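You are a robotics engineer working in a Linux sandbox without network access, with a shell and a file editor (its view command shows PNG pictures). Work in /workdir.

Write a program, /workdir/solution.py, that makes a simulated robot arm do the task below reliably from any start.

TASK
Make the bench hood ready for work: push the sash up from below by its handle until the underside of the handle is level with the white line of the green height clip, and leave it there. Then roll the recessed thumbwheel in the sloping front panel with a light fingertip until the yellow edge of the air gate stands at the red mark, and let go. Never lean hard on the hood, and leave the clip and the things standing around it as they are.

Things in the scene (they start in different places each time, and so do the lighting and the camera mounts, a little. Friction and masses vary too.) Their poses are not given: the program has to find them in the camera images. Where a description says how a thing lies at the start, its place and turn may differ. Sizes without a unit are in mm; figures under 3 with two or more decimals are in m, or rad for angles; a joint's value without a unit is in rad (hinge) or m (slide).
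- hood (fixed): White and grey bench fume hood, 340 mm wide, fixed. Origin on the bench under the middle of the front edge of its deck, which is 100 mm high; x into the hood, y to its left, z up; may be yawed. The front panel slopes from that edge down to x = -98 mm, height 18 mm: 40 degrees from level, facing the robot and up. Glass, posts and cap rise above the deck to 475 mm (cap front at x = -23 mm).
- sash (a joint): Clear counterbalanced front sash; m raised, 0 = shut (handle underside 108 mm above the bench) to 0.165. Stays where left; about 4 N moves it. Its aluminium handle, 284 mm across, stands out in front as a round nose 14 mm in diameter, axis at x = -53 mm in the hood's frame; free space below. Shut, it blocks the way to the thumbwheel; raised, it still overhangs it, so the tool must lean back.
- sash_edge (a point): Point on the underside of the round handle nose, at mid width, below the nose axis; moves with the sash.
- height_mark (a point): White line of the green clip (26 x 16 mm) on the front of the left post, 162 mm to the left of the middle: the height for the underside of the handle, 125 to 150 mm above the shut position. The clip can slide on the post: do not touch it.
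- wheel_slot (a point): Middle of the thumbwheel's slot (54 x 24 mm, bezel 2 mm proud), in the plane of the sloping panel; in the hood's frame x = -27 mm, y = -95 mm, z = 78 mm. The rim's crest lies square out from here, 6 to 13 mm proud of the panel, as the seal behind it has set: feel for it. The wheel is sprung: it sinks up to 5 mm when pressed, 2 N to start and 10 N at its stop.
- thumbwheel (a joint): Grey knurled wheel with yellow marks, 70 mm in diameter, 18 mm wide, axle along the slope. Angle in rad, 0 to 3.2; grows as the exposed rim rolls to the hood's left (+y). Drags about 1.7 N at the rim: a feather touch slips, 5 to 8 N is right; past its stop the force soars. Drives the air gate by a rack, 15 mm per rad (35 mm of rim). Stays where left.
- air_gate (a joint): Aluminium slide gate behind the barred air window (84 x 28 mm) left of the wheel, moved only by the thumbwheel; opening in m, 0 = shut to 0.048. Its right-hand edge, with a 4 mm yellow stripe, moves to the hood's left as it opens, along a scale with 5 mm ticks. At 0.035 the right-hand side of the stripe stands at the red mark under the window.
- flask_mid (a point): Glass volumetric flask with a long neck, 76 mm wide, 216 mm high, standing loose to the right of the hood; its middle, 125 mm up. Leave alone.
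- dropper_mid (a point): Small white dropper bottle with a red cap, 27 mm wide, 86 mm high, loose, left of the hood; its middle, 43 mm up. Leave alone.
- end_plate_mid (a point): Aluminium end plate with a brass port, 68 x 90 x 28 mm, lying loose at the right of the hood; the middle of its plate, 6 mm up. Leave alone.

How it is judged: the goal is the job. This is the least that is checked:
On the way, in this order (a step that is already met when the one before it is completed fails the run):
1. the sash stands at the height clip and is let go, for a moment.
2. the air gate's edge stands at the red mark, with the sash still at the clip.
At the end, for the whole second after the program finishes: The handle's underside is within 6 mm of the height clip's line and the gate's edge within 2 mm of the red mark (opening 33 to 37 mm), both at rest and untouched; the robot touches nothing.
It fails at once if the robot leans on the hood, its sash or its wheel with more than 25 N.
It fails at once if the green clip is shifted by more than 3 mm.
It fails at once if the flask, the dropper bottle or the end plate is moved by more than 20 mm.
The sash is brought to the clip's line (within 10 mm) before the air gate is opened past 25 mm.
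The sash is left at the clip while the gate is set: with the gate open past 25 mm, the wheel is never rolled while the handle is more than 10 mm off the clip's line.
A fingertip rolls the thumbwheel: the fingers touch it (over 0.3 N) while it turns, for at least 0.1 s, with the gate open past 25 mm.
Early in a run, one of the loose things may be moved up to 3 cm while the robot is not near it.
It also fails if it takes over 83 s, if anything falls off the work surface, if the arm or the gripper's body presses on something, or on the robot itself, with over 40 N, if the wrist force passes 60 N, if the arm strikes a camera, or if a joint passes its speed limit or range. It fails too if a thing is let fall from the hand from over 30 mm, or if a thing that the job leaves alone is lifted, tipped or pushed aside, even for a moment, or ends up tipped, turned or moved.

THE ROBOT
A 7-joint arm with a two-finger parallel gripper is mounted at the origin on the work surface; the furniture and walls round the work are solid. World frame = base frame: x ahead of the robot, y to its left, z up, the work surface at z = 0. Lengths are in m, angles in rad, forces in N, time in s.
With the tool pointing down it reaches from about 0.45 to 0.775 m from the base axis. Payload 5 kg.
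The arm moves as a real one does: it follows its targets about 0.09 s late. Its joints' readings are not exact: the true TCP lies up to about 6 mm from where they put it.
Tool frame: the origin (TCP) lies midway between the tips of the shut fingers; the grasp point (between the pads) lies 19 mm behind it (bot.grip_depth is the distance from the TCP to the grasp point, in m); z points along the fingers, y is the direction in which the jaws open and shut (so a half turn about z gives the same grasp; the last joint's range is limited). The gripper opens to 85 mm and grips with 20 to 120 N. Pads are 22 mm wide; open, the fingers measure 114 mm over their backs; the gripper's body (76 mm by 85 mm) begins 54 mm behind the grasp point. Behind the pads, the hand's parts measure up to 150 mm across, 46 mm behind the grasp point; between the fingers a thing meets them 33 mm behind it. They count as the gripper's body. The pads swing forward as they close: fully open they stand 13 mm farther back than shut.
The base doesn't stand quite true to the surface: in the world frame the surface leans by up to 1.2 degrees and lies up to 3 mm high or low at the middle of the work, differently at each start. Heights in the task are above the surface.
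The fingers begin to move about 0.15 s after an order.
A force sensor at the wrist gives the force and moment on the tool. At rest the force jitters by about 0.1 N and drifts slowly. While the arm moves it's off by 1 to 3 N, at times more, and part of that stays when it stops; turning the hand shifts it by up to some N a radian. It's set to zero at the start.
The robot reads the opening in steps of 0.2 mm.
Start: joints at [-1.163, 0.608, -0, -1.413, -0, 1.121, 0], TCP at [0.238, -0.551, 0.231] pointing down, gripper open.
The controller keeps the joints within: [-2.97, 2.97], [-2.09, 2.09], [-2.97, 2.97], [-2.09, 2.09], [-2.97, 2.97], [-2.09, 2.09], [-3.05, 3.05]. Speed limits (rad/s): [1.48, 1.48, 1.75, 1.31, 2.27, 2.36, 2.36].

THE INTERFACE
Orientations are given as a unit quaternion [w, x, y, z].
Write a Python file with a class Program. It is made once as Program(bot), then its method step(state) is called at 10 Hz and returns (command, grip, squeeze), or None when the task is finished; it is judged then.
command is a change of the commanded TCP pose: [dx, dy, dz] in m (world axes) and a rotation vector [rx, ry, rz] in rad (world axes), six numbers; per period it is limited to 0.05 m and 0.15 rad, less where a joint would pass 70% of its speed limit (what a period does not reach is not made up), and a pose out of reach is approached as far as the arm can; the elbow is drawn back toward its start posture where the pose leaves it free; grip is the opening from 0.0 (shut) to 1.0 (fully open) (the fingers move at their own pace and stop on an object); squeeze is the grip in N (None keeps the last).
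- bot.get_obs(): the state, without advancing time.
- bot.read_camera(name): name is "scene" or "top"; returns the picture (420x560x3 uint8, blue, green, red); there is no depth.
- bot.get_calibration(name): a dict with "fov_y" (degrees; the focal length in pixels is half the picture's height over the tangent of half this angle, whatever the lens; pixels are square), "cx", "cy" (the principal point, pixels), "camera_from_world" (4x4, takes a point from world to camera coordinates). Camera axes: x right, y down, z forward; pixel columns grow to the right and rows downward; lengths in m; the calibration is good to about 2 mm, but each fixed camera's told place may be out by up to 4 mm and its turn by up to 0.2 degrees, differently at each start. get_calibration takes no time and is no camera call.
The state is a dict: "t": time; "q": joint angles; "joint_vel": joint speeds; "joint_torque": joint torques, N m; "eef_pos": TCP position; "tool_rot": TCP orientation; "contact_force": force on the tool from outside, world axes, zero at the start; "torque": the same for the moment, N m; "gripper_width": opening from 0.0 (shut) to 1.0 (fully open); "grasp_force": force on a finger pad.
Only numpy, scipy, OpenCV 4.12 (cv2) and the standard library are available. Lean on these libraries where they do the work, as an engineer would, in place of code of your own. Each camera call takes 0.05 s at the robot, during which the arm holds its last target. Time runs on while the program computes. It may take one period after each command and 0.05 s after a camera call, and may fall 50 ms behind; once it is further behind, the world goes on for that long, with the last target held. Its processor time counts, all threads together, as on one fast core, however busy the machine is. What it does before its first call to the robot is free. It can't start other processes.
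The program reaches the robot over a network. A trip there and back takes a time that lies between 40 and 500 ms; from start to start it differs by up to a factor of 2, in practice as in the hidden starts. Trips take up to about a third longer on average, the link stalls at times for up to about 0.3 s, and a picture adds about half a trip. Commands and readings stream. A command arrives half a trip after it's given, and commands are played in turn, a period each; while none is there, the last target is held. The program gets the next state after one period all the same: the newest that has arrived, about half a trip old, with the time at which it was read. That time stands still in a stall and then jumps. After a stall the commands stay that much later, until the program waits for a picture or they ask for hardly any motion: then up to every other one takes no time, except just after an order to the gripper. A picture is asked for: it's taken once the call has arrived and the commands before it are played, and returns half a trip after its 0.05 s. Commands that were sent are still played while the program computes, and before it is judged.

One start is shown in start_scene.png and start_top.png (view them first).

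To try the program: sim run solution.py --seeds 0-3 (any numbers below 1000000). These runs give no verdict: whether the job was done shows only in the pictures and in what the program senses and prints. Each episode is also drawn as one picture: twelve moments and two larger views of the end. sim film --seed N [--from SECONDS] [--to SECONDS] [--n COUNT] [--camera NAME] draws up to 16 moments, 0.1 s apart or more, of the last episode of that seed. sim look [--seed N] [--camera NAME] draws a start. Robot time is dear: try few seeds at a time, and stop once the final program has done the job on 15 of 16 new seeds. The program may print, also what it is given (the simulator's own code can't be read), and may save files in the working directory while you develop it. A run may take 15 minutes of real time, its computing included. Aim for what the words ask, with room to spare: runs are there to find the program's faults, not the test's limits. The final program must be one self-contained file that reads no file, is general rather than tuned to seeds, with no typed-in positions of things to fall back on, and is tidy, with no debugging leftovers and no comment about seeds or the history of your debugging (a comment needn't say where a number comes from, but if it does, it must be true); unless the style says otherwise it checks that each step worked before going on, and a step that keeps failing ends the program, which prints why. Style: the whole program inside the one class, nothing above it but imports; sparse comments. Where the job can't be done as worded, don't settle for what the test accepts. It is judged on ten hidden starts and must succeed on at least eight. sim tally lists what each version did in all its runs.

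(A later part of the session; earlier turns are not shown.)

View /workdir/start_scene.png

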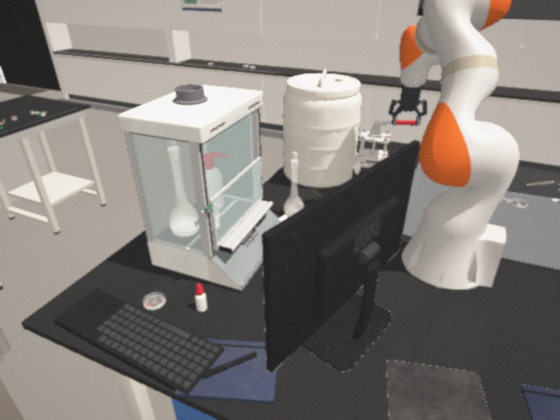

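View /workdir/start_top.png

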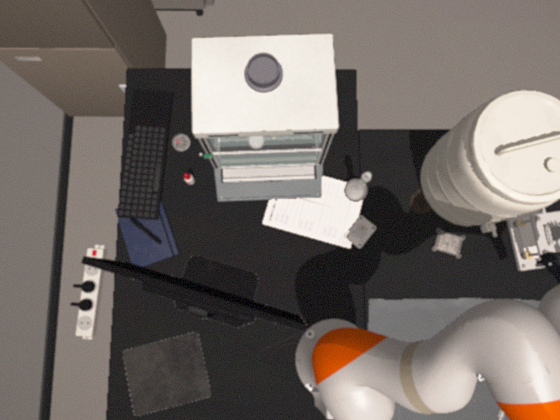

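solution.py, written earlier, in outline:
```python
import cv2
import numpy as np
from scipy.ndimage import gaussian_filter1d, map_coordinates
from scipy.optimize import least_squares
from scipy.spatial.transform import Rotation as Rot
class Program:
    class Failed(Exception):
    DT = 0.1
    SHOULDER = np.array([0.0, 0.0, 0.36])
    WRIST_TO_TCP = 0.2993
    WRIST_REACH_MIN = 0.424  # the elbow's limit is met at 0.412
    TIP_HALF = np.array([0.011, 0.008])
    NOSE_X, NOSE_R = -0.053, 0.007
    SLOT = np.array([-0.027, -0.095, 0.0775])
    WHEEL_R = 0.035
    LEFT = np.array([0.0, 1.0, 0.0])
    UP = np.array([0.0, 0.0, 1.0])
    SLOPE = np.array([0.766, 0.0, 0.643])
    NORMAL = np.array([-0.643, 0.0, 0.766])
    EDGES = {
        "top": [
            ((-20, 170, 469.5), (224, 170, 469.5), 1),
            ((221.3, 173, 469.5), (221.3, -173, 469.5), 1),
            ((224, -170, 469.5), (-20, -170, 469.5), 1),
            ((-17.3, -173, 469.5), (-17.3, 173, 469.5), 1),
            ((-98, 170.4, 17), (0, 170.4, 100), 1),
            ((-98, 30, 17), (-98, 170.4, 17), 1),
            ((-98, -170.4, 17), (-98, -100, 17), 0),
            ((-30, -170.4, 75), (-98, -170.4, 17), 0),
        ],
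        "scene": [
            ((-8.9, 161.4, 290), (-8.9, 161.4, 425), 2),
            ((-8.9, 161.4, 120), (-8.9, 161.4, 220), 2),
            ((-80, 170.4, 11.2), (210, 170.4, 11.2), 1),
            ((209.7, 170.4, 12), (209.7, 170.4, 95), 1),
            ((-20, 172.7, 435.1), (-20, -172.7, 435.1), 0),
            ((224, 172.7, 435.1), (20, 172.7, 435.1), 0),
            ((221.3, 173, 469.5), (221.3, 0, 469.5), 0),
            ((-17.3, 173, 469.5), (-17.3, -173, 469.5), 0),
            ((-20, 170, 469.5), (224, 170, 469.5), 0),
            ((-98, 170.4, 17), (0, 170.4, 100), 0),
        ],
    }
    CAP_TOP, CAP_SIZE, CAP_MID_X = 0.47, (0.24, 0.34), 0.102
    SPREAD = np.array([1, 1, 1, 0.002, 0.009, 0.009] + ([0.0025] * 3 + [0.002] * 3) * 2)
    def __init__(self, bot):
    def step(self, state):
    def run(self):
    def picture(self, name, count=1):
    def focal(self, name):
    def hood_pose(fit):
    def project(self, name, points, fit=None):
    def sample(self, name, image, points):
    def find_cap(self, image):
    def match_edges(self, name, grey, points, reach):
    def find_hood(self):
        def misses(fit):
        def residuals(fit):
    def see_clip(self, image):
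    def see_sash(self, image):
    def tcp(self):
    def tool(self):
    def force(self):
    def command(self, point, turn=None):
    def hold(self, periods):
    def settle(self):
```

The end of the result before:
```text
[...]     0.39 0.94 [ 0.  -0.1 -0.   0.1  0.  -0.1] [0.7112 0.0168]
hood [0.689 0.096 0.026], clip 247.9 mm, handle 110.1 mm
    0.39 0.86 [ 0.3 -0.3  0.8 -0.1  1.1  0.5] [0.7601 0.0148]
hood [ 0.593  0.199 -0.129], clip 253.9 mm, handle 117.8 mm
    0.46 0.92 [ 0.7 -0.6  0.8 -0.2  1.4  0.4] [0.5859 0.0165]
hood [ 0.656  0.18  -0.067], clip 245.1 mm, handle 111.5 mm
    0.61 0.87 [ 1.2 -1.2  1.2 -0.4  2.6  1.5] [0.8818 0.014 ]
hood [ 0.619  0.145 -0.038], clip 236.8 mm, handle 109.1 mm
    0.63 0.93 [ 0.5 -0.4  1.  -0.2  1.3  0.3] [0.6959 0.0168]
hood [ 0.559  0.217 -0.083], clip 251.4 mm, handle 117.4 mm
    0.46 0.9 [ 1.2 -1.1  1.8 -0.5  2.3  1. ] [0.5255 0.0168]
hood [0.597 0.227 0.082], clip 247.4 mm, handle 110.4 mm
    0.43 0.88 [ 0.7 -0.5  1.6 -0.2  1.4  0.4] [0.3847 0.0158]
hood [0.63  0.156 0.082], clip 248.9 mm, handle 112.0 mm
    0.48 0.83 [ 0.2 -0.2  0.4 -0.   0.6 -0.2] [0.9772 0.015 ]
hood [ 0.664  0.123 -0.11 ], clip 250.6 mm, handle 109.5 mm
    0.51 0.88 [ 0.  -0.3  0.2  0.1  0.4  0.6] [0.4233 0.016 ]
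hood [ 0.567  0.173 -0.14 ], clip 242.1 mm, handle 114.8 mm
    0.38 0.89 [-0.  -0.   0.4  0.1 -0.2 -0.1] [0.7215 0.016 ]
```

```bash
cd /workdir; cat solution.py wrap.txt > dev.py; sim run dev.py --seeds 0-0; sim run dev.py --seeds 3-3; ls pics
```

```text
seed 0: ran (39.59 s, 0.35 s of it while the program computed)
  peaks (forces smoothed over 0.04 s; joint_speed as a share of its limit): {'wrist_N': 28.21, 'joint_speed': 0.7}
  printed:
    hood [ 0.55   0.168 -0.148], clip 245.0 mm, handle 116.5 mm
    lean 28.0 [[0.305, 0.298, 0.295], [0.335, 0.294, 0.28], [0.305, 0.297, 0.365], [0.305, 0.297, 0.425]]
    arrive miss 9.0917 [-0.27447517 -0.03277392  1.01971431] 0.004004712839819026
    gap 14.3083 25.345018013452876 (np.float32(0.95599794), np.float64(0.014750000000000001)) [-4.39732135 -2.75617221 -4.31134945]
    gap 16.4 -0.27998198654713424 (np.float32(0.8509927), np.float64(0.015)) [-5.30502698 -3.60194486 -4.46123129]
    gap 18.2083 -0.154981986547148 (np.float32(0.85409546), np.float64(0.01525)) [ 0.19971401  0.48807569 -0.03849901]
    lean 29.999999999999996 [[0.379, 0.222, 0.301], [0.383, 0.247, 0.301], [0.362, 0.225, 0.321], [0.365, 0.25, 0.322]]
    touch 25.1917 4.4 4.0 [-21.3   4.1  18.3]
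    touch 29.7833 4.92 4.5 [-18.4   0.9  16.5]
    touch 34.3917 4.81 4.5 [-10.5  -1.6  10.6]
    touch 37.4917 5.24 5.0 [-8.5 -1.7  8.6]
    Stopped: the hand met something on its way
    /workdir/runs/174636.pkl
seed 0 drawn, picture: /workdir/pics/film_13_0.png
1 run
seed 3: stopped at 32.72 s: the arm or the gripper's body pressed on something with over 40 N (arm upper on monitor_1_c0) (32.72 s, 0.28 s of it while the program computed)
  peaks (forces smoothed over 0.04 s; joint_speed as a share of its limit): {'wrist_N': 15.87, 'joint_speed': 0.7}
  printed:
    hood [0.689 0.096 0.026], clip 248.1 mm, handle 110.0 mm
    lean 17.0 [[0.405, 0.131, 0.3], [0.435, 0.132, 0.285], [0.403, 0.13, 0.379], [0.402, 0.13, 0.439]]
    arrive miss 8.8417 [-4.42416555 -1.32210149  8.94496029] 0.023397309045274036
    gap 14.35 21.55942790426202 (np.float32(1.0007896), np.float64(0.0135)) [-12.06024367  -3.09324863  -4.68296358]
    gap 16.3167 -0.31557209573798706 (np.float32(1.266931), np.float64(0.01325)) [-14.96629136  -2.79442733  -4.58370848]
    gap 17.925 -0.4405720957379733 (np.float32(1.2795777), np.float64(0.013000000000000001)) [ 0.53962444  0.8184639  -0.22920687]
    lean 18.0 [[0.491, 0.065, 0.319], [0.491, 0.09, 0.319], [0.474, 0.064, 0.339], [0.473, 0.089, 0.34]]
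    touch 24.5833 3.56 3.5 [-4.1  1.   3.7]
    touch 29.1 3.65 3.5 [-4.8  1.3  3.3]
seed 3 drawn, picture: /workdir/pics/film_14_3.png
1 run
film_13_0.png
film_14_3.png
look_1.png
look_2.png
look_3.png
look_4.png
```

View /workdir/pics/film_13_0.png

View /workdir/pics/film_14_3.png

```bash
cd /workdir; cat > lg.py <<'E'
import pickle,sys,numpy as np
from solution import Program as P
def load(n):
    L=pickle.load(open(f'runs/{n}.pkl','rb'));return L
if __name__=='__main__':
  L=load(sys.argv[1]);turn,o=P.hood_pose(L['fit']);np.set_printoptions(precision=1,suppress=True,linewidth=220)
  a,b,k=map(float,sys.argv[2:5])
  for i,(s,aim) in enumerate(zip(L['st'],L['aim'])):
    if a<=s['t']<=b and i%int(k)==0:
        p=turn.inv().apply(s['eef_pos']-o);f=turn.inv().apply(s['contact_force'])
        if len(sys.argv)>5:
            M=np.array([P.SLOPE,P.LEFT,P.NORMAL]);print('%.2f'%s['t'],M@(aim-P.SLOT)*1e3,M@(p-P.SLOT)*1e3,M@f,np.array2string(s['q'],precision=2))
        else:print('%.2f'%s['t'],aim*1e3,p*1e3,f,np.array2string(s['q'],precision=2),s['joint_torque'][:4])
E
python3 lg.py 174636 0 20 3; python3 lg.py 174636 20 40 2 n
```

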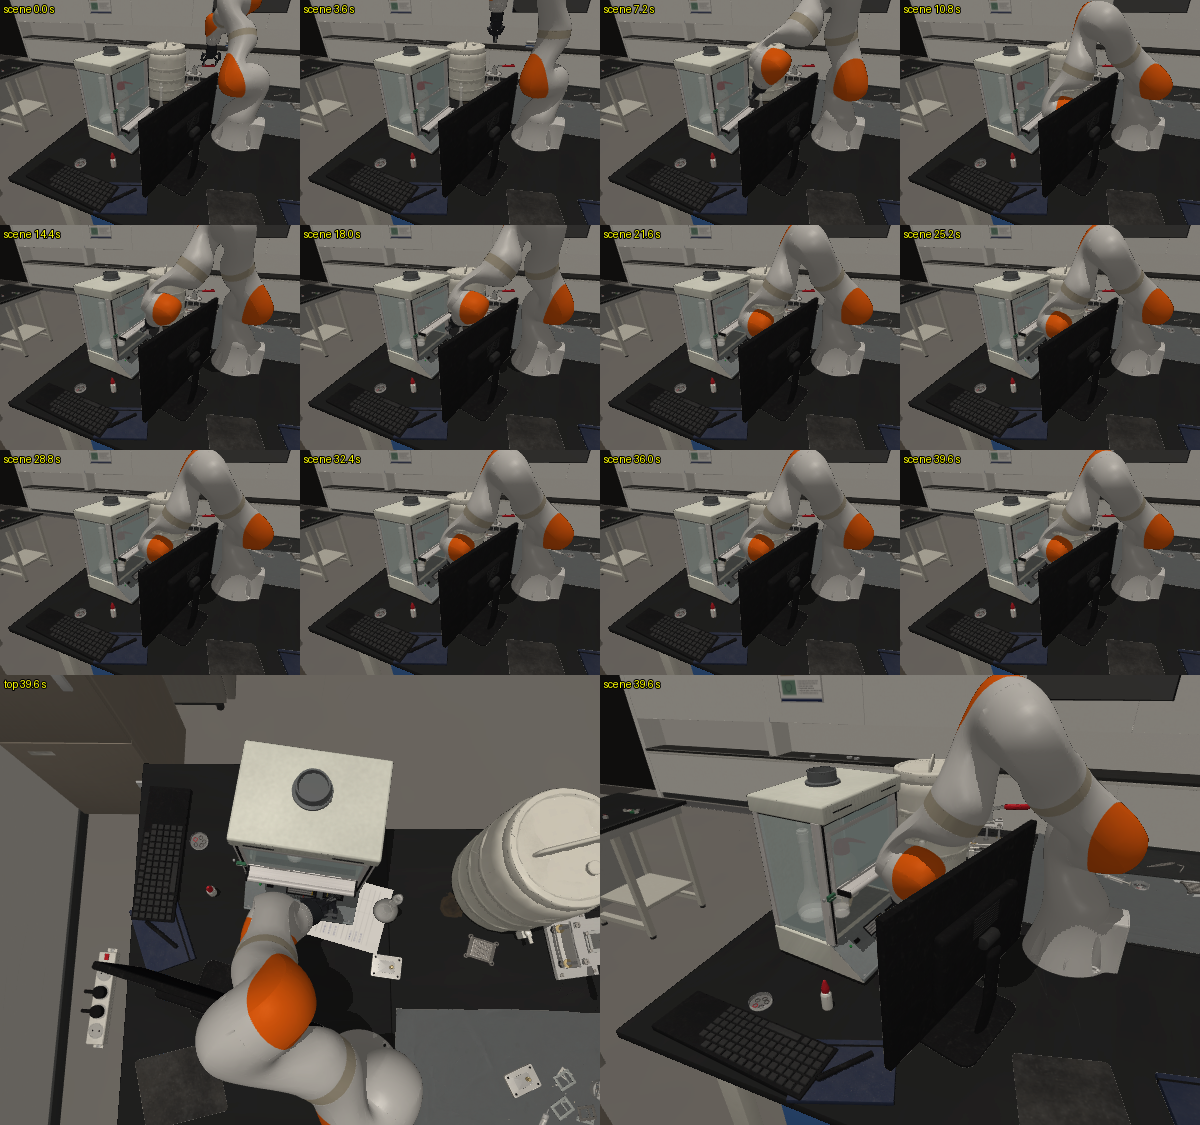

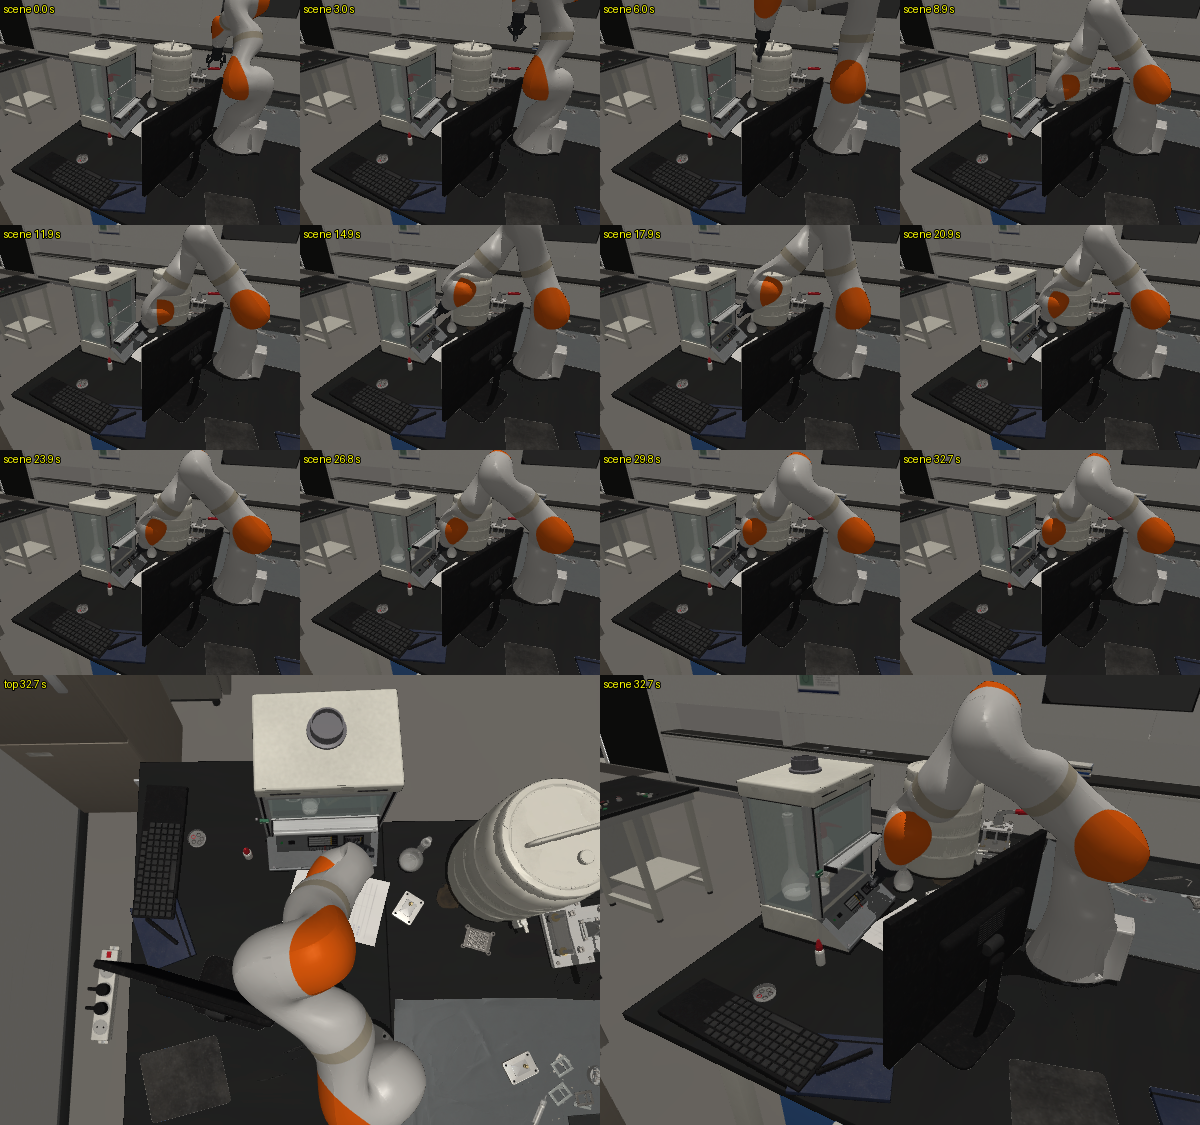

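```text
0.00 [-202.9 -754.7  240.5] [-202.9 -754.7  239. ] [0. 0. 0.] [-1.16  0.61  0.   -1.41 -0.    1.12  0.  ] [ -0.2 -58.1  -0.6  24. ]
1.19 [-202.9 -754.4  262.3] [-203.  -754.7  239.6] [-0.1 -0.1 -0.1] [-1.16  0.61 -0.   -1.41  0.    1.12  0.  ] [ -0.2 -59.   -0.6  24.4]
1.51 [-206.2 -748.6  305.3] [-202.9 -754.5  256.4] [ 0.4  0.4 -0.8] [-1.16  0.59  0.   -1.39  0.    1.16 -0.  ] [ -0.2 -59.5  -0.6  25.3]
1.80 [-217.6 -729.5  360. ] [-204.8 -750.9  294.3] [-0.3 -0.1 -0.6] [-1.16  0.55  0.   -1.36  0.    1.23 -0.  ] [ -0.2 -59.1  -0.6  25. ]
2.11 [-235.1 -700.6  414.2] [-214.5 -734.7  347.4] [-0.   0.  -0.6] [-1.16  0.47  0.   -1.34  0.    1.33  0.  ] [ -0.2 -57.2  -0.5  26.1]
2.39 [-242.5 -658.7  455.6] [-229.7 -709.5  399.5] [-0.2 -0.6 -0.6] [-1.16  0.37  0.   -1.35 -0.    1.42 -0.  ] [ -0.2 -49.2  -0.4  25.6]
2.70 [-226.2 -599.8  475. ] [-242.5 -671.   446.5] [-0.7  0.3 -0.6] [-1.15  0.27  0.01 -1.37 -0.    1.51  0.  ] [  2.5 -42.3   1.   25.4]
3.01 [-195.2 -529.5  475.2] [-231.  -614.3  472.4] [-1.4 -1.5  0.6] [-1.1   0.17  0.05 -1.42 -0.01  1.55  0.01] [  1.8 -36.2   0.8  25.3]
3.31 [-157.5 -450.3  474.2] [-202.7 -546.3  475.4] [ 0.7 -1.  -0.4] [-1.01  0.09  0.11 -1.5  -0.01  1.55  0.01] [  1.7 -31.7   0.7  26.7]
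3.60 [-121.5 -362.2  473.2] [-167.  -471.4  474.5] [-1.3 -0.5 -1.3] [-0.9   0.05  0.18 -1.55 -0.01  1.55  0.01] [  2.  -27.9   0.7  27.1]
3.91 [-104.5 -266.9  472.1] [-128.4 -383.2  473.4] [ 0.6 -0.  -0.8] [-0.76  0.04  0.28 -1.56 -0.01  1.55  0.01] [  1.7 -28.4   0.4  26.6]
4.19 [-108.9 -177.4  471.1] [-107.  -294.1  472.4] [ 0.5 -1.3  0.1] [-0.61  0.04  0.36 -1.56 -0.01  1.55  0.01] [  1.2 -28.1   0.1  26.5]
4.50 [-127.  -105.5  470.3] [-106.  -199.4  471.3] [-0.5 -0.2 -0.7] [-0.45  0.04  0.43 -1.56 -0.02  1.55  0.02] [  0.5 -27.4  -0.2  26.5]
4.81 [-147.   -57.8  469.8] [-122.1 -120.4  470.4] [-0.9 -1.2 -0.2] [-0.31  0.04  0.48 -1.56 -0.02  1.55  0.02] [  0.  -26.8  -0.3  26.5]
5.11 [-158.6  -36.1  469.5] [-142.7  -66.9  469.9] [-1.9 -0.7 -0.7] [-0.18  0.04  0.49 -1.56 -0.02  1.55  0.02] [ -0.7 -26.5  -0.6  26.5]
5.40 [-158.   -34.9  464.5] [-156.6  -39.7  469.6] [-1.6 -0.1 -0.9] [-0.1   0.04  0.48 -1.56 -0.02  1.55  0.02] [ -1.6 -26.5  -1.   26.5]
5.69 [-151.   -35.8  439. ] [-158.8  -34.8  467.3] [-0.9 -1.   0.6] [-0.04  0.04  0.44 -1.57 -0.02  1.54  0.02] [  0.6 -28.1   0.4  24.5]
6.01 [-139.2  -37.5  396. ] [-152.9  -35.6  446.1] [-1.  -0.1  0.4] [ 0.02  0.02  0.4  -1.64 -0.07  1.44  0.11] [  0.9 -26.6   0.3  24.9]
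6.29 [-124.4  -39.5  342.6] [-142.7  -37.1  409.2] [-1.7 -1.7  0.8] [ 0.08  0.01  0.38 -1.76 -0.17  1.28  0.28] [  1.4 -23.5   0.4  24.9]
6.60 [-109.3  -41.6  287.7] [-128.1  -39.5  356.6] [-1.2 -1.4 -0.4] [ 0.18  0.04  0.38 -1.9  -0.39  1.09  0.63] [  2.1 -22.5   0.   24.9]
6.91 [-96.3 -43.4 240.3] [-112.8  -41.8  300.6] [-1.8 -0.1  0. ] [ 0.29  0.14  0.38 -2.01 -0.7   0.99  1.12] [  1.7 -27.2   0.   23.2]
7.21 [-87.4 -44.6 208.4] [-99.3 -43.3 251.2] [-1.1 -0.3 -0.6] [ 0.44  0.3   0.32 -2.06 -0.98  1.    1.57] [ -3.5 -35.5   2.6  20.1]
7.51 [-84.3 -45.  197.1] [-89.4 -44.4 215.3] [-0.9  0.2 -1.2] [ 0.53  0.44  0.27 -2.06 -1.13  1.05  1.86] [ -1.4 -44.2   1.5  16.8]
7.80 [-84.3 -45.  176.5] [-85.  -45.  199.2] [-0.3  0.1 -1.1] [ 0.6   0.5   0.21 -2.05 -1.17  1.07  1.97] [ -2.  -49.7   1.2  15.1]
8.08 [-84.3 -45.  131.6] [-84.5 -45.  187.3] [-0.3  0.1  0.3] [ 0.63  0.53  0.17 -2.05 -1.18  1.05  2.01] [ -0.1 -38.6   0.4  14. ]
8.40 [-84.3 -45.   99.5] [-84.5 -44.9 144.5] [-0.6 -0.6  0. ] [ 0.67  0.63  0.12 -2.05 -1.23  1.    2.11] [ -4.  -46.5   1.8  12.5]
8.71 [-84.3 -45.   97.1] [-84.6 -45.1 105.6] [-0.3 -1.  -0.6] [ 0.7   0.72  0.08 -2.04 -1.28  0.96  2.2 ] [ -0.3 -53.8  -0.7  10.4]
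9.00 [-84.3 -45.   97.1] [-84.6 -45.   98.1] [-0.7 -0.5 -0.6] [ 0.74  0.74  0.04 -2.04 -1.27  0.93  2.21] [ -4.  -51.1   0.5   9.8]
9.31 [-84.3 -45.   97.1] [-84.6 -45.   98.1] [-0.6 -0.7 -0.4] [ 0.74  0.74  0.04 -2.04 -1.27  0.93  2.21] [ -0.4 -51.   -1.2   9.9]
9.59 [-84.3 -45.   97.1] [-84.4 -45.   97.1] [-0.5 -0.6 -0.7] [ 0.74  0.74  0.04 -2.03 -1.27  0.93  2.21] [  3.4 -52.4  -3.3   9.6]
9.90 [-75.1 -45.   92.4] [-84.3 -45.   97.1] [-0.7 -0.5 -0.7] [ 0.75  0.74  0.03 -2.03 -1.27  0.93  2.21] [ -0.5 -51.1  -1.4   9.8]
10.21 [-58.7 -45.   84.3] [-79.  -45.   94.4] [-1.3 -0.3 -0.8] [ 0.76  0.75  0.01 -2.02 -1.27  0.91  2.21] [ -1.2 -49.7  -2.5  10.7]
10.51 [-54.3 -45.   82.5] [-63.  -45.   86.4] [-0.5 -0.5 -0.5] [ 0.75  0.78 -0.02 -1.99 -1.27  0.88  2.19] [ -3.4 -53.3  -0.6   9.7]
10.80 [-54.3 -45.   88.6] [-54.5 -45.1  82.2] [-0.6 -0.5 -0.8] [ 0.76  0.8  -0.04 -1.97 -1.27  0.87  2.18] [  4.2 -55.4  -4.2   9.3]
11.11 [-54.3 -45.   98.4] [-54.3 -45.   86.3] [-0.8 -0.8 -1.3] [ 0.78  0.79 -0.07 -1.97 -1.25  0.85  2.16] [ -0.4 -54.3  -3.4  10.2]
11.41 [-54.3 -45.  106.3] [-54.3 -45.   95.6] [-0.2 -0.8 -1.3] [ 0.8   0.77 -0.1  -1.98 -1.22  0.84  2.13] [ -0.4 -52.9  -3.8  10.6]
11.71 [-54.3 -45.  108.6] [-54.3 -45.  104.5] [-0.3 -0.5 -0.5] [ 0.82  0.75 -0.12 -1.98 -1.2   0.84  2.11] [  2.2 -51.3  -5.2  11. ]
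12.01 [-54.3 -45.  116.3] [-54.3 -45.  108.2] [-0.1 -0.7 -1.3] [ 0.83  0.74 -0.13 -1.98 -1.19  0.84  2.1 ] [ -0.7 -52.   -4.   11.2]
12.30 [-54.3 -45.  131.8] [-54.5 -45.  112.9] [-2.1 -0.3 -5.3] [ 0.83  0.73 -0.13 -1.99 -1.18  0.84  2.08] [  2.5 -55.   -6.5  12.6]
12.61 [-54.3 -45.  152.5] [-54.5 -45.  126.7] [-2.7 -0.9 -5. ] [ 0.84  0.7  -0.15 -1.99 -1.16  0.84  2.04] [ -0.5 -54.3  -5.2  14. ]
12.90 [-54.3 -45.  174.4] [-54.5 -45.1 145.5] [-3.6 -2.  -5.5] [ 0.85  0.65 -0.16 -1.99 -1.12  0.85  1.99] [ -0.3 -53.   -5.2  15.7]
13.20 [-54.3 -45.  193.7] [-54.5 -45.2 167.4] [-3.9 -3.  -4.9] [ 0.85  0.6  -0.17 -2.   -1.09  0.88  1.94] [  2.3 -50.9  -5.9  17.4]
13.50 [-54.3 -45.  206.9] [-54.5 -45.3 187.9] [-4.1 -3.5 -5.2] [ 0.86  0.56 -0.17 -1.99 -1.07  0.9   1.88] [  0.2 -49.2  -3.9  18.7]
13.81 [-54.3 -45.  211.5] [-54.6 -45.3 203.5] [-5.4 -3.8 -4.7] [ 0.86  0.53 -0.17 -1.99 -1.05  0.92  1.84] [  0.5 -47.7  -4.1  19.7]
14.11 [-54.3 -45.  211.5] [-54.6 -45.3 210.8] [-5.3 -3.6 -4.5] [ 0.87  0.51 -0.19 -1.99 -1.03  0.92  1.82] [  0.4 -46.8  -4.1  20.1]
14.76 [-54.3 -45.  212.8] [-54.6 -45.3 211.3] [-4.9 -3.7 -4.4] [ 0.89  0.51 -0.21 -1.99 -1.02  0.92  1.82] [  0.2 -47.6  -4.2  20. ]
15.06 [-54.3 -45.  218.7] [-54.6 -45.4 212. ] [-4.8 -3.8 -5. ] [ 0.89  0.51 -0.21 -1.99 -1.02  0.92  1.81] [  1.  -48.5  -4.3  20.3]
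15.35 [-54.3 -45.  227. ] [-54.6 -45.4 216.9] [-5.1 -4.3 -5.4] [ 0.9   0.5  -0.22 -1.99 -1.01  0.92  1.8 ] [  0.3 -48.1  -4.3  20.7]
15.65 [-54.3 -45.  234.1] [-54.6 -45.4 224.9] [-4.5 -4.6 -5.6] [ 0.9   0.48 -0.22 -1.98 -1.    0.93  1.78] [ -0.4 -47.4  -3.7  21.3]
15.96 [-54.3 -45.  236.9] [-54.6 -45.4 232.7] [-5.6 -4.1 -5.3] [ 0.9   0.47 -0.23 -1.98 -0.99  0.94  1.76] [  0.1 -46.3  -3.8  21.7]
16.23 [-54.3 -45.  236.9] [-54.6 -45.4 236.3] [-5.7 -4.3 -5. ] [ 0.91  0.46 -0.23 -1.98 -0.99  0.95  1.75] [  1.5 -45.5  -4.5  21.9]
16.90 [-58.5 -45.  232.7] [-54.6 -45.4 236.7] [-5.5 -4.2 -4.3] [ 0.92  0.46 -0.24 -1.98 -0.98  0.94  1.75] [  0.4 -45.9  -4.   21.7]
17.21 [-66.3 -45.  224.9] [-57.  -45.1 234.2] [-0.2 -0.4 -0.9] [ 0.93  0.46 -0.25 -1.99 -0.98  0.94  1.75] [  1.  -42.8  -3.9  16.7]
17.50 [-83.4 -45.  224.9] [-65.4 -45.  225.8] [-0.9 -0.9 -1.1] [ 0.94  0.47 -0.25 -2.   -0.99  0.93  1.79] [ -0.7 -44.3  -4.8  17.7]
17.80 [-86.3 -45.  224.9] [-78.6 -45.  224.9] [-0.3 -0.1 -0.3] [ 0.97  0.46 -0.25 -2.03 -0.98  0.94  1.81] [  0.1 -43.   -4.   16.3]
18.11 [-86.3 -45.  224.9] [-86.3 -45.  224.9] [-0.2 -0.3 -0.4] [ 0.99  0.45 -0.25 -2.04 -0.98  0.95  1.82] [ -0.5 -42.   -4.   16.4]
18.74 [-82.4 -52.2 209.2] [-86.3 -45.  224.9] [-0.3 -0.4 -0.1] [ 0.99  0.45 -0.25 -2.04 -0.98  0.95  1.82] [ -1.2 -40.8  -4.1  16.3]
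19.03 [-72.7 -70.  170. ] [-83.8 -49.5 214.7] [-0.9 -0.2 -0.3] [ 0.97  0.47 -0.26 -2.04 -0.98  0.92  1.82] [ -1.8 -39.8  -4.8  15.7]
19.33 [-62.1 -89.6 127. ] [-75.1 -65.4 179.9] [-1.2 -0.9 -1.5] [ 0.93  0.54 -0.27 -2.04 -0.98  0.85  1.8 ] [ -1.7 -42.4  -5.   14.6]
19.63 [ -55.9 -101.1  101.8] [-64.3 -85.4 136.2] [-1.1  0.4 -0.6] [ 0.86  0.63 -0.28 -2.03 -0.98  0.76  1.78] [  0.3 -47.2  -5.9  13. ]
19.93 [ -55.4 -101.9  100. ] [-57.  -99.2 106.2] [-0.7 -0.5 -1.1] [ 0.82  0.7  -0.28 -2.02 -0.98  0.7   1.76] [  1.4 -51.9  -5.9  11.5]
20.12 [-7.3 -6.9 35.5] [-7.3 -6.9 35.7] [-1.  -0.3 -0.1] [ 0.81  0.71 -0.28 -2.01 -0.98  0.69  1.76]
20.33 [-7.3 -5.9 33.7] [-7.3 -7.  35.5] [-0.8 -0.1  0.1] [ 0.81  0.71 -0.28 -2.01 -0.98  0.69  1.75]
21.19 [-7.3 -1.  25.3] [-7.3 -6.9 35.5] [-0.6 -0.5  0. ] [ 0.81  0.71 -0.28 -2.01 -0.98  0.69  1.75]
21.38 [-7.3  0.1 23.5] [-7.3 -4.8 31.9] [-1.  -0.5  0.2] [ 0.81  0.72 -0.28 -2.   -0.97  0.69  1.75]
21.58 [-7.3  0.1 23.5] [-7.4 -0.7 24.8] [-1.2 -0.2 -0.4] [ 0.82  0.74 -0.29 -1.98 -0.96  0.68  1.75]
21.78 [-7.3  0.1 23. ] [-7.3  0.  23.5] [-0.8 -0.3 -0.3] [ 0.82  0.75 -0.29 -1.98 -0.96  0.68  1.74]
21.98 [-7.3  0.1 22. ] [-7.3  0.1 23.5] [-0.9 -0.3 -0. ] [ 0.82  0.75 -0.29 -1.98 -0.96  0.68  1.74]
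22.19 [-7.3  0.1 21. ] [-7.3  0.1 22.8] [-0.9 -0.1 -0.4] [ 0.82  0.75 -0.29 -1.98 -0.96  0.68  1.74]
22.39 [-7.3  0.1 20. ] [-7.3  0.1 21.8] [-1.  -0.3 -0.1] [ 0.82  0.75 -0.3  -1.98 -0.96  0.68  1.74]
22.57 [-7.3  0.1 19. ] [-7.3  0.1 20.9] [-0.9 -0.1  0.2] [ 0.83  0.76 -0.3  -1.97 -0.95  0.67  1.74]
22.79 [-7.3  0.1 18. ] [-7.3  0.  19.8] [-0.9 -0.3 -0.3] [ 0.83  0.76 -0.31 -1.97 -0.95  0.67  1.74]
22.98 [-7.3  0.1 17. ] [-7.3  0.1 18.9] [-0.9 -0.4  0. ] [ 0.83  0.76 -0.31 -1.97 -0.95  0.67  1.73]
23.19 [-7.3  0.1 16. ] [-7.3  0.1 17.8] [-1.  -0.5  0.2] [ 0.84  0.77 -0.32 -1.97 -0.94  0.66  1.73]
23.38 [-7.3  0.1 15. ] [-7.3  0.1 16.9] [-1.  -0.4 -0.1] [ 0.84  0.77 -0.33 -1.97 -0.94  0.66  1.73]
23.58 [-7.3  0.1 14. ] [-7.3  0.1 15.9] [-0.8 -0.3 -0.4] [ 0.84  0.77 -0.33 -1.97 -0.93  0.65  1.72]
23.78 [-7.3  0.1 13. ] [-7.3  0.1 14.9] [-0.6 -0.5  0.1] [ 0.85  0.78 -0.34 -1.96 -0.92  0.65  1.72]
23.99 [-7.3  0.1 12. ] [-7.3  0.1 13.8] [-1.1 -0.5 -0.2] [ 0.85  0.78 -0.34 -1.96 -0.92  0.65  1.72]
24.06 [-7.3  0.1 11. ] [-7.3  0.1 13.5] [-1.2 -0.5 -0.5] [ 0.85  0.78 -0.34 -1.96 -0.92  0.64  1.72]
24.38 [-7.3  0.1 10. ] [-7.3  0.  12.5] [-0.8 -0.8  1.2] [ 0.85  0.79 -0.35 -1.96 -0.92  0.64  1.72]
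24.58 [-7.3  0.1  9.5] [-7.4  0.  12. ] [-0.9  0.   5.1] [ 0.85  0.79 -0.35 -1.96 -0.92  0.64  1.71]
24.78 [-7.3  0.1  9.5] [-7.4 -0.1 11.1] [-3.1  1.5 14.3] [ 0.86  0.79 -0.35 -1.96 -0.91  0.64  1.71]
24.97 [-7.3  0.1  9.5] [-7.5 -0.1 10.3] [-4.4  2.9 22.9] [ 0.86  0.79 -0.35 -1.96 -0.91  0.64  1.71]
25.19 [-7.3  0.1 10.4] [-7.6 -0.1  9.9] [-5.3  3.7 27.3] [ 0.86  0.79 -0.36 -1.96 -0.91  0.63  1.71]
25.39 [-7.3  0.1 15.4] [-7.6 -0.1  9.9] [-5.1  3.4 27.5] [ 0.86  0.79 -0.36 -1.96 -0.91  0.63  1.71]
25.58 [-7.3  0.1 18.5] [-7.5 -0.1 11.1] [-1.7  1.  11. ] [ 0.86  0.79 -0.36 -1.96 -0.91  0.64  1.71]
25.79 [-7.3 -5.2 22.2] [-7.3  0.1 15.9] [-0.9 -0.4  0. ] [ 0.86  0.78 -0.36 -1.97 -0.91  0.64  1.71]
25.98 [-7.3 -6.9 23.5] [-7.4 -0.3 18.6] [-1.  -0.2  0.4] [ 0.87  0.77 -0.36 -1.97 -0.9   0.64  1.71]
26.18 [-7.3 -6.9 23.5] [-7.3 -5.1 22.2] [-1.2 -0.6 -0.2] [ 0.87  0.76 -0.37 -1.99 -0.91  0.63  1.71]
26.39 [-7.3 -6.9 23.5] [-7.3 -6.9 23.5] [-1.  -0.3 -0.1] [ 0.88  0.76 -0.38 -1.99 -0.91  0.63  1.7 ]
26.59 [-7.3 -6.9 22.5] [-7.3 -6.9 23.5] [-1.3 -0.7 -0.1] [ 0.88  0.76 -0.38 -1.99 -0.91  0.63  1.7 ]
26.79 [-7.3 -6.9 21.5] [-7.3 -7.  23.3] [-1.5 -0.5 -0.2] [ 0.88  0.76 -0.38 -1.99 -0.91  0.63  1.7 ]
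26.92 [-7.3 -6.9 20.5] [-7.3 -6.9 22.7] [-1.2 -0.6 -0.2] [ 0.88  0.76 -0.38 -1.99 -0.91  0.63  1.7 ]
27.19 [-7.3 -6.9 19.5] [-7.3 -7.  21.5] [-1.  -0.4 -0. ] [ 0.88  0.77 -0.38 -1.99 -0.91  0.63  1.7 ]
27.38 [-7.3 -6.9 18.5] [-7.3 -6.9 21.1] [-1.  -0.3 -0.2] [ 0.88  0.77 -0.38 -1.99 -0.91  0.63  1.7 ]
27.59 [-7.3 -6.9 17.5] [-7.3 -6.9 20. ] [-0.7  0.   0.1] [ 0.88  0.77 -0.38 -1.99 -0.91  0.62  1.7 ]
27.78 [-7.3 -6.9 16.5] [-7.3 -6.9 19.1] [-1.  -0.2  0.1] [ 0.88  0.77 -0.38 -1.98 -0.9   0.62  1.7 ]
27.99 [-7.3 -6.9 15.5] [-7.3 -6.9 18. ] [-1.2 -0.4  0.1] [ 0.88  0.78 -0.39 -1.98 -0.9   0.62  1.7 ]
28.17 [-7.3 -6.9 14.5] [-7.3 -6.9 17.2] [-0.8 -0.   0.1] [ 0.88  0.78 -0.39 -1.98 -0.9   0.62  1.7 ]
28.38 [-7.3 -6.9 13.5] [-7.3 -6.9 16.1] [-0.7 -0.4 -0.1] [ 0.88  0.78 -0.39 -1.98 -0.9   0.61  1.7 ]
28.42 [-7.3 -6.9 12.5] [-7.3 -6.9 15.9] [-0.9 -0.2  0.5] [ 0.88  0.78 -0.39 -1.98 -0.9   0.61  1.7 ]
28.79 [-7.3 -6.9 11.5] [-7.3 -7.  14.1] [-0.7 -0.  -0.1] [ 0.88  0.79 -0.4  -1.98 -0.89  0.61  1.69]
28.99 [-7.3 -6.9 10.5] [-7.3 -7.  13.3] [-0.6 -0.4  1.3] [ 0.88  0.79 -0.4  -1.97 -0.89  0.61  1.69]
29.19 [-7.3 -6.9 10. ] [-7.4 -7.  12.3] [-1.3 -0.1  7.5] [ 0.88  0.79 -0.4  -1.97 -0.89  0.61  1.69]
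29.39 [-7.3 -6.9 10. ] [-7.4 -7.1 11.4] [-3.1  1.3 14.4] [ 0.88  0.8  -0.4  -1.97 -0.89  0.6   1.69]
29.58 [-7.3 -6.9 10. ] [-7.5 -7.3 10.6] [-4.3  1.  22.4] [ 0.88  0.8  -0.4  -1.97 -0.89  0.6   1.69]
29.78 [-7.3 -6.9 10.9] [-7.6 -7.4 10.4] [-4.5  0.6 24.2] [ 0.89  0.8  -0.41 -1.97 -0.88  0.6   1.69]
29.98 [-7.3 -6.9 15.9] [-7.6 -7.5 10.4] [-4.3  0.8 24.4] [ 0.89  0.8  -0.41 -1.97 -0.88  0.6   1.69]
30.15 [-7.3 -6.9 19. ] [-7.5 -7.4 11.5] [-2.  -0.9 12.6] [ 0.89  0.8  -0.41 -1.97 -0.88  0.6   1.69]
30.39 [ -7.3 -12.2  22.4] [-7.3 -6.9 15.7] [-0.9 -0.4 -0.4] [ 0.89  0.79 -0.41 -1.98 -0.88  0.61  1.69]
30.59 [ -7.3 -13.9  23.5] [-7.3 -7.  17.8] [-0.6 -0.2 -0.2] [ 0.89  0.78 -0.41 -1.98 -0.88  0.61  1.69]
30.79 [ -7.3 -13.9  23.5] [-7.3 -8.7 20.1] [-0.8  0.5 -0.1] [ 0.9   0.77 -0.41 -1.99 -0.88  0.61  1.69]
30.98 [ -7.3 -13.9  23.5] [ -7.3 -13.4  23.1] [-1.1 -1.1  0.5] [ 0.9   0.77 -0.41 -2.   -0.89  0.6   1.69]
31.19 [ -7.3 -13.9  23. ] [ -7.3 -14.   23.5] [-0.9 -0.5 -0.4] [ 0.9   0.76 -0.42 -2.   -0.89  0.6   1.69]
31.38 [ -7.3 -13.9  22. ] [ -7.3 -13.9  23.5] [-0.9 -0.5 -0.5] [ 0.9   0.76 -0.42 -2.   -0.89  0.6   1.69]
31.58 [ -7.3 -13.9  21. ] [ -7.4 -13.9  23.1] [-1.  -0.3 -0.2] [ 0.9   0.77 -0.42 -2.   -0.89  0.6   1.69]
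31.78 [ -7.3 -13.9  20. ] [ -7.3 -14.   22.1] [-0.8 -0.3 -0.2] [ 0.9   0.77 -0.42 -2.   -0.89  0.6   1.69]
31.82 [ -7.3 -13.9  19. ] [ -7.3 -14.   21.9] [-0.4 -0.3 -0. ] [ 0.9   0.77 -0.42 -2.   -0.89  0.6   1.69]
32.17 [ -7.3 -13.9  18. ] [ -7.3 -13.9  20.4] [-0.7 -0.5  0.2] [ 0.9   0.77 -0.42 -2.   -0.89  0.59  1.69]
32.39 [ -7.3 -13.9  17. ] [ -7.3 -14.   19.4] [-0.7  0.   0.2] [ 0.9   0.78 -0.42 -2.   -0.88  0.59  1.68]
32.58 [ -7.3 -13.9  16. ] [ -7.4 -13.9  18.4] [-0.8 -0.1 -0.1] [ 0.9   0.78 -0.43 -2.   -0.88  0.59  1.68]
32.78 [ -7.3 -13.9  15. ] [ -7.3 -14.   17.4] [-0.7 -0.6  0.5] [ 0.9   0.78 -0.43 -1.99 -0.88  0.59  1.68]
32.99 [ -7.3 -13.9  14. ] [ -7.4 -13.9  16.4] [-0.9 -0.6  0.3] [ 0.9   0.79 -0.43 -1.99 -0.88  0.59  1.68]
33.19 [ -7.3 -13.9  13. ] [ -7.3 -13.9  15.4] [-0.3 -0.3  0.1] [ 0.9   0.79 -0.43 -1.99 -0.88  0.58  1.68]
33.39 [ -7.3 -13.9  12. ] [ -7.3 -13.9  14.4] [-0.7  0.1  0.4] [ 0.9   0.79 -0.44 -1.99 -0.87  0.58  1.68]
33.58 [ -7.3 -13.9  11. ] [ -7.3 -13.9  13.5] [-0.8 -0.  -0.2] [ 0.91  0.8  -0.44 -1.99 -0.87  0.58  1.68]
33.78 [ -7.3 -13.9  10. ] [ -7.3 -14.   12.4] [-1.1 -0.   1.9] [ 0.91  0.8  -0.44 -1.99 -0.87  0.57  1.67]
33.99 [ -7.3 -13.9  10. ] [ -7.4 -14.1  11.5] [-1.2 -0.5  7.4] [ 0.91  0.8  -0.44 -1.98 -0.87  0.57  1.67]
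34.18 [ -7.3 -13.9  10. ] [ -7.4 -14.3  10.7] [-2.2 -1.2 12.5] [ 0.91  0.8  -0.44 -1.98 -0.87  0.57  1.67]
34.39 [ -7.3 -13.9  10.9] [ -7.4 -14.5  10.3] [-2.1 -2.1 14.5] [ 0.91  0.8  -0.44 -1.98 -0.87  0.57  1.67]
34.58 [ -7.3 -13.9  15.9] [ -7.4 -14.5  10.3] [-2.1 -2.3 14.2] [ 0.91  0.8  -0.44 -1.98 -0.87  0.57  1.67]
34.79 [ -7.3 -13.9  19. ] [ -7.4 -14.4  11.7] [-0.8 -2.   4.8] [ 0.91  0.8  -0.44 -1.98 -0.86  0.57  1.67]
34.99 [ -7.3 -13.9  19. ] [ -7.3 -13.9  16.4] [-1.1 -0.2 -0.5] [ 0.91  0.79 -0.45 -1.99 -0.86  0.58  1.67]
35.19 [ -7.3 -13.9  19. ] [ -7.3 -13.9  18.9] [-1.  -0.3 -0.3] [ 0.92  0.78 -0.45 -2.   -0.86  0.58  1.67]
35.37 [ -7.3 -13.9  18.5] [ -7.3 -13.9  19. ] [-0.8 -0.2 -0.2] [ 0.92  0.78 -0.45 -2.   -0.86  0.58  1.67]
35.58 [ -7.3 -13.9  17.5] [ -7.3 -13.9  19. ] [-0.8 -0.5 -0.2] [ 0.92  0.78 -0.45 -2.   -0.86  0.58  1.67]
35.77 [ -7.3 -13.9  16.5] [ -7.3 -13.9  18.4] [-1.  -0.3 -0.3] [ 0.92  0.79 -0.45 -2.   -0.86  0.58  1.67]
35.99 [ -7.3 -13.9  15.5] [ -7.4 -13.9  17.4] [-0.8 -0.5  0.3] [ 0.92  0.79 -0.45 -1.99 -0.86  0.58  1.67]
36.19 [ -7.3 -13.9  14.5] [ -7.3 -13.9  16.4] [-0.6 -0.2  0.2] [ 0.92  0.79 -0.45 -1.99 -0.86  0.57  1.66]
36.38 [ -7.3 -13.9  13.5] [ -7.3 -13.9  15.4] [-1.1 -0.5 -0.2] [ 0.92  0.79 -0.45 -1.99 -0.85  0.57  1.66]
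36.59 [ -7.3 -13.9  12.5] [ -7.3 -13.9  14.4] [-0.7 -0.2  0.2] [ 0.92  0.8  -0.46 -1.99 -0.85  0.57  1.66]
36.78 [ -7.3 -13.9  11.5] [ -7.3 -14.   13.4] [-1.  -0.4  0.2] [ 0.92  0.8  -0.46 -1.99 -0.85  0.57  1.66]
36.99 [ -7.3 -13.9  10.5] [ -7.3 -14.   12.4] [-0.9  0.2  2.2] [ 0.92  0.8  -0.46 -1.99 -0.85  0.57  1.66]
37.19 [ -7.3 -13.9  10.5] [ -7.4 -14.   11.5] [-1.1 -0.3  7.5] [ 0.92  0.81 -0.46 -1.98 -0.85  0.56  1.66]
37.38 [ -7.3 -13.9  10.5] [ -7.4 -14.3  10.8] [-1.4 -1.5 11.4] [ 0.92  0.81 -0.46 -1.98 -0.85  0.56  1.66]
37.59 [ -7.3 -12.8  10.5] [ -7.4 -14.4  10.7] [-1.4 -1.7 12. ] [ 0.92  0.81 -0.46 -1.98 -0.85  0.56  1.66]
37.77 [-7.3 -9.8 10.5] [ -7.4 -14.3  10.7] [-1.9 -2.1 12. ] [ 0.92  0.81 -0.46 -1.98 -0.85  0.56  1.66]
37.99 [-7.3 -5.9 10.5] [ -7.4 -13.3  10.8] [-2.1 -4.9 11.9] [ 0.92  0.81 -0.46 -1.98 -0.84  0.57  1.65]
```

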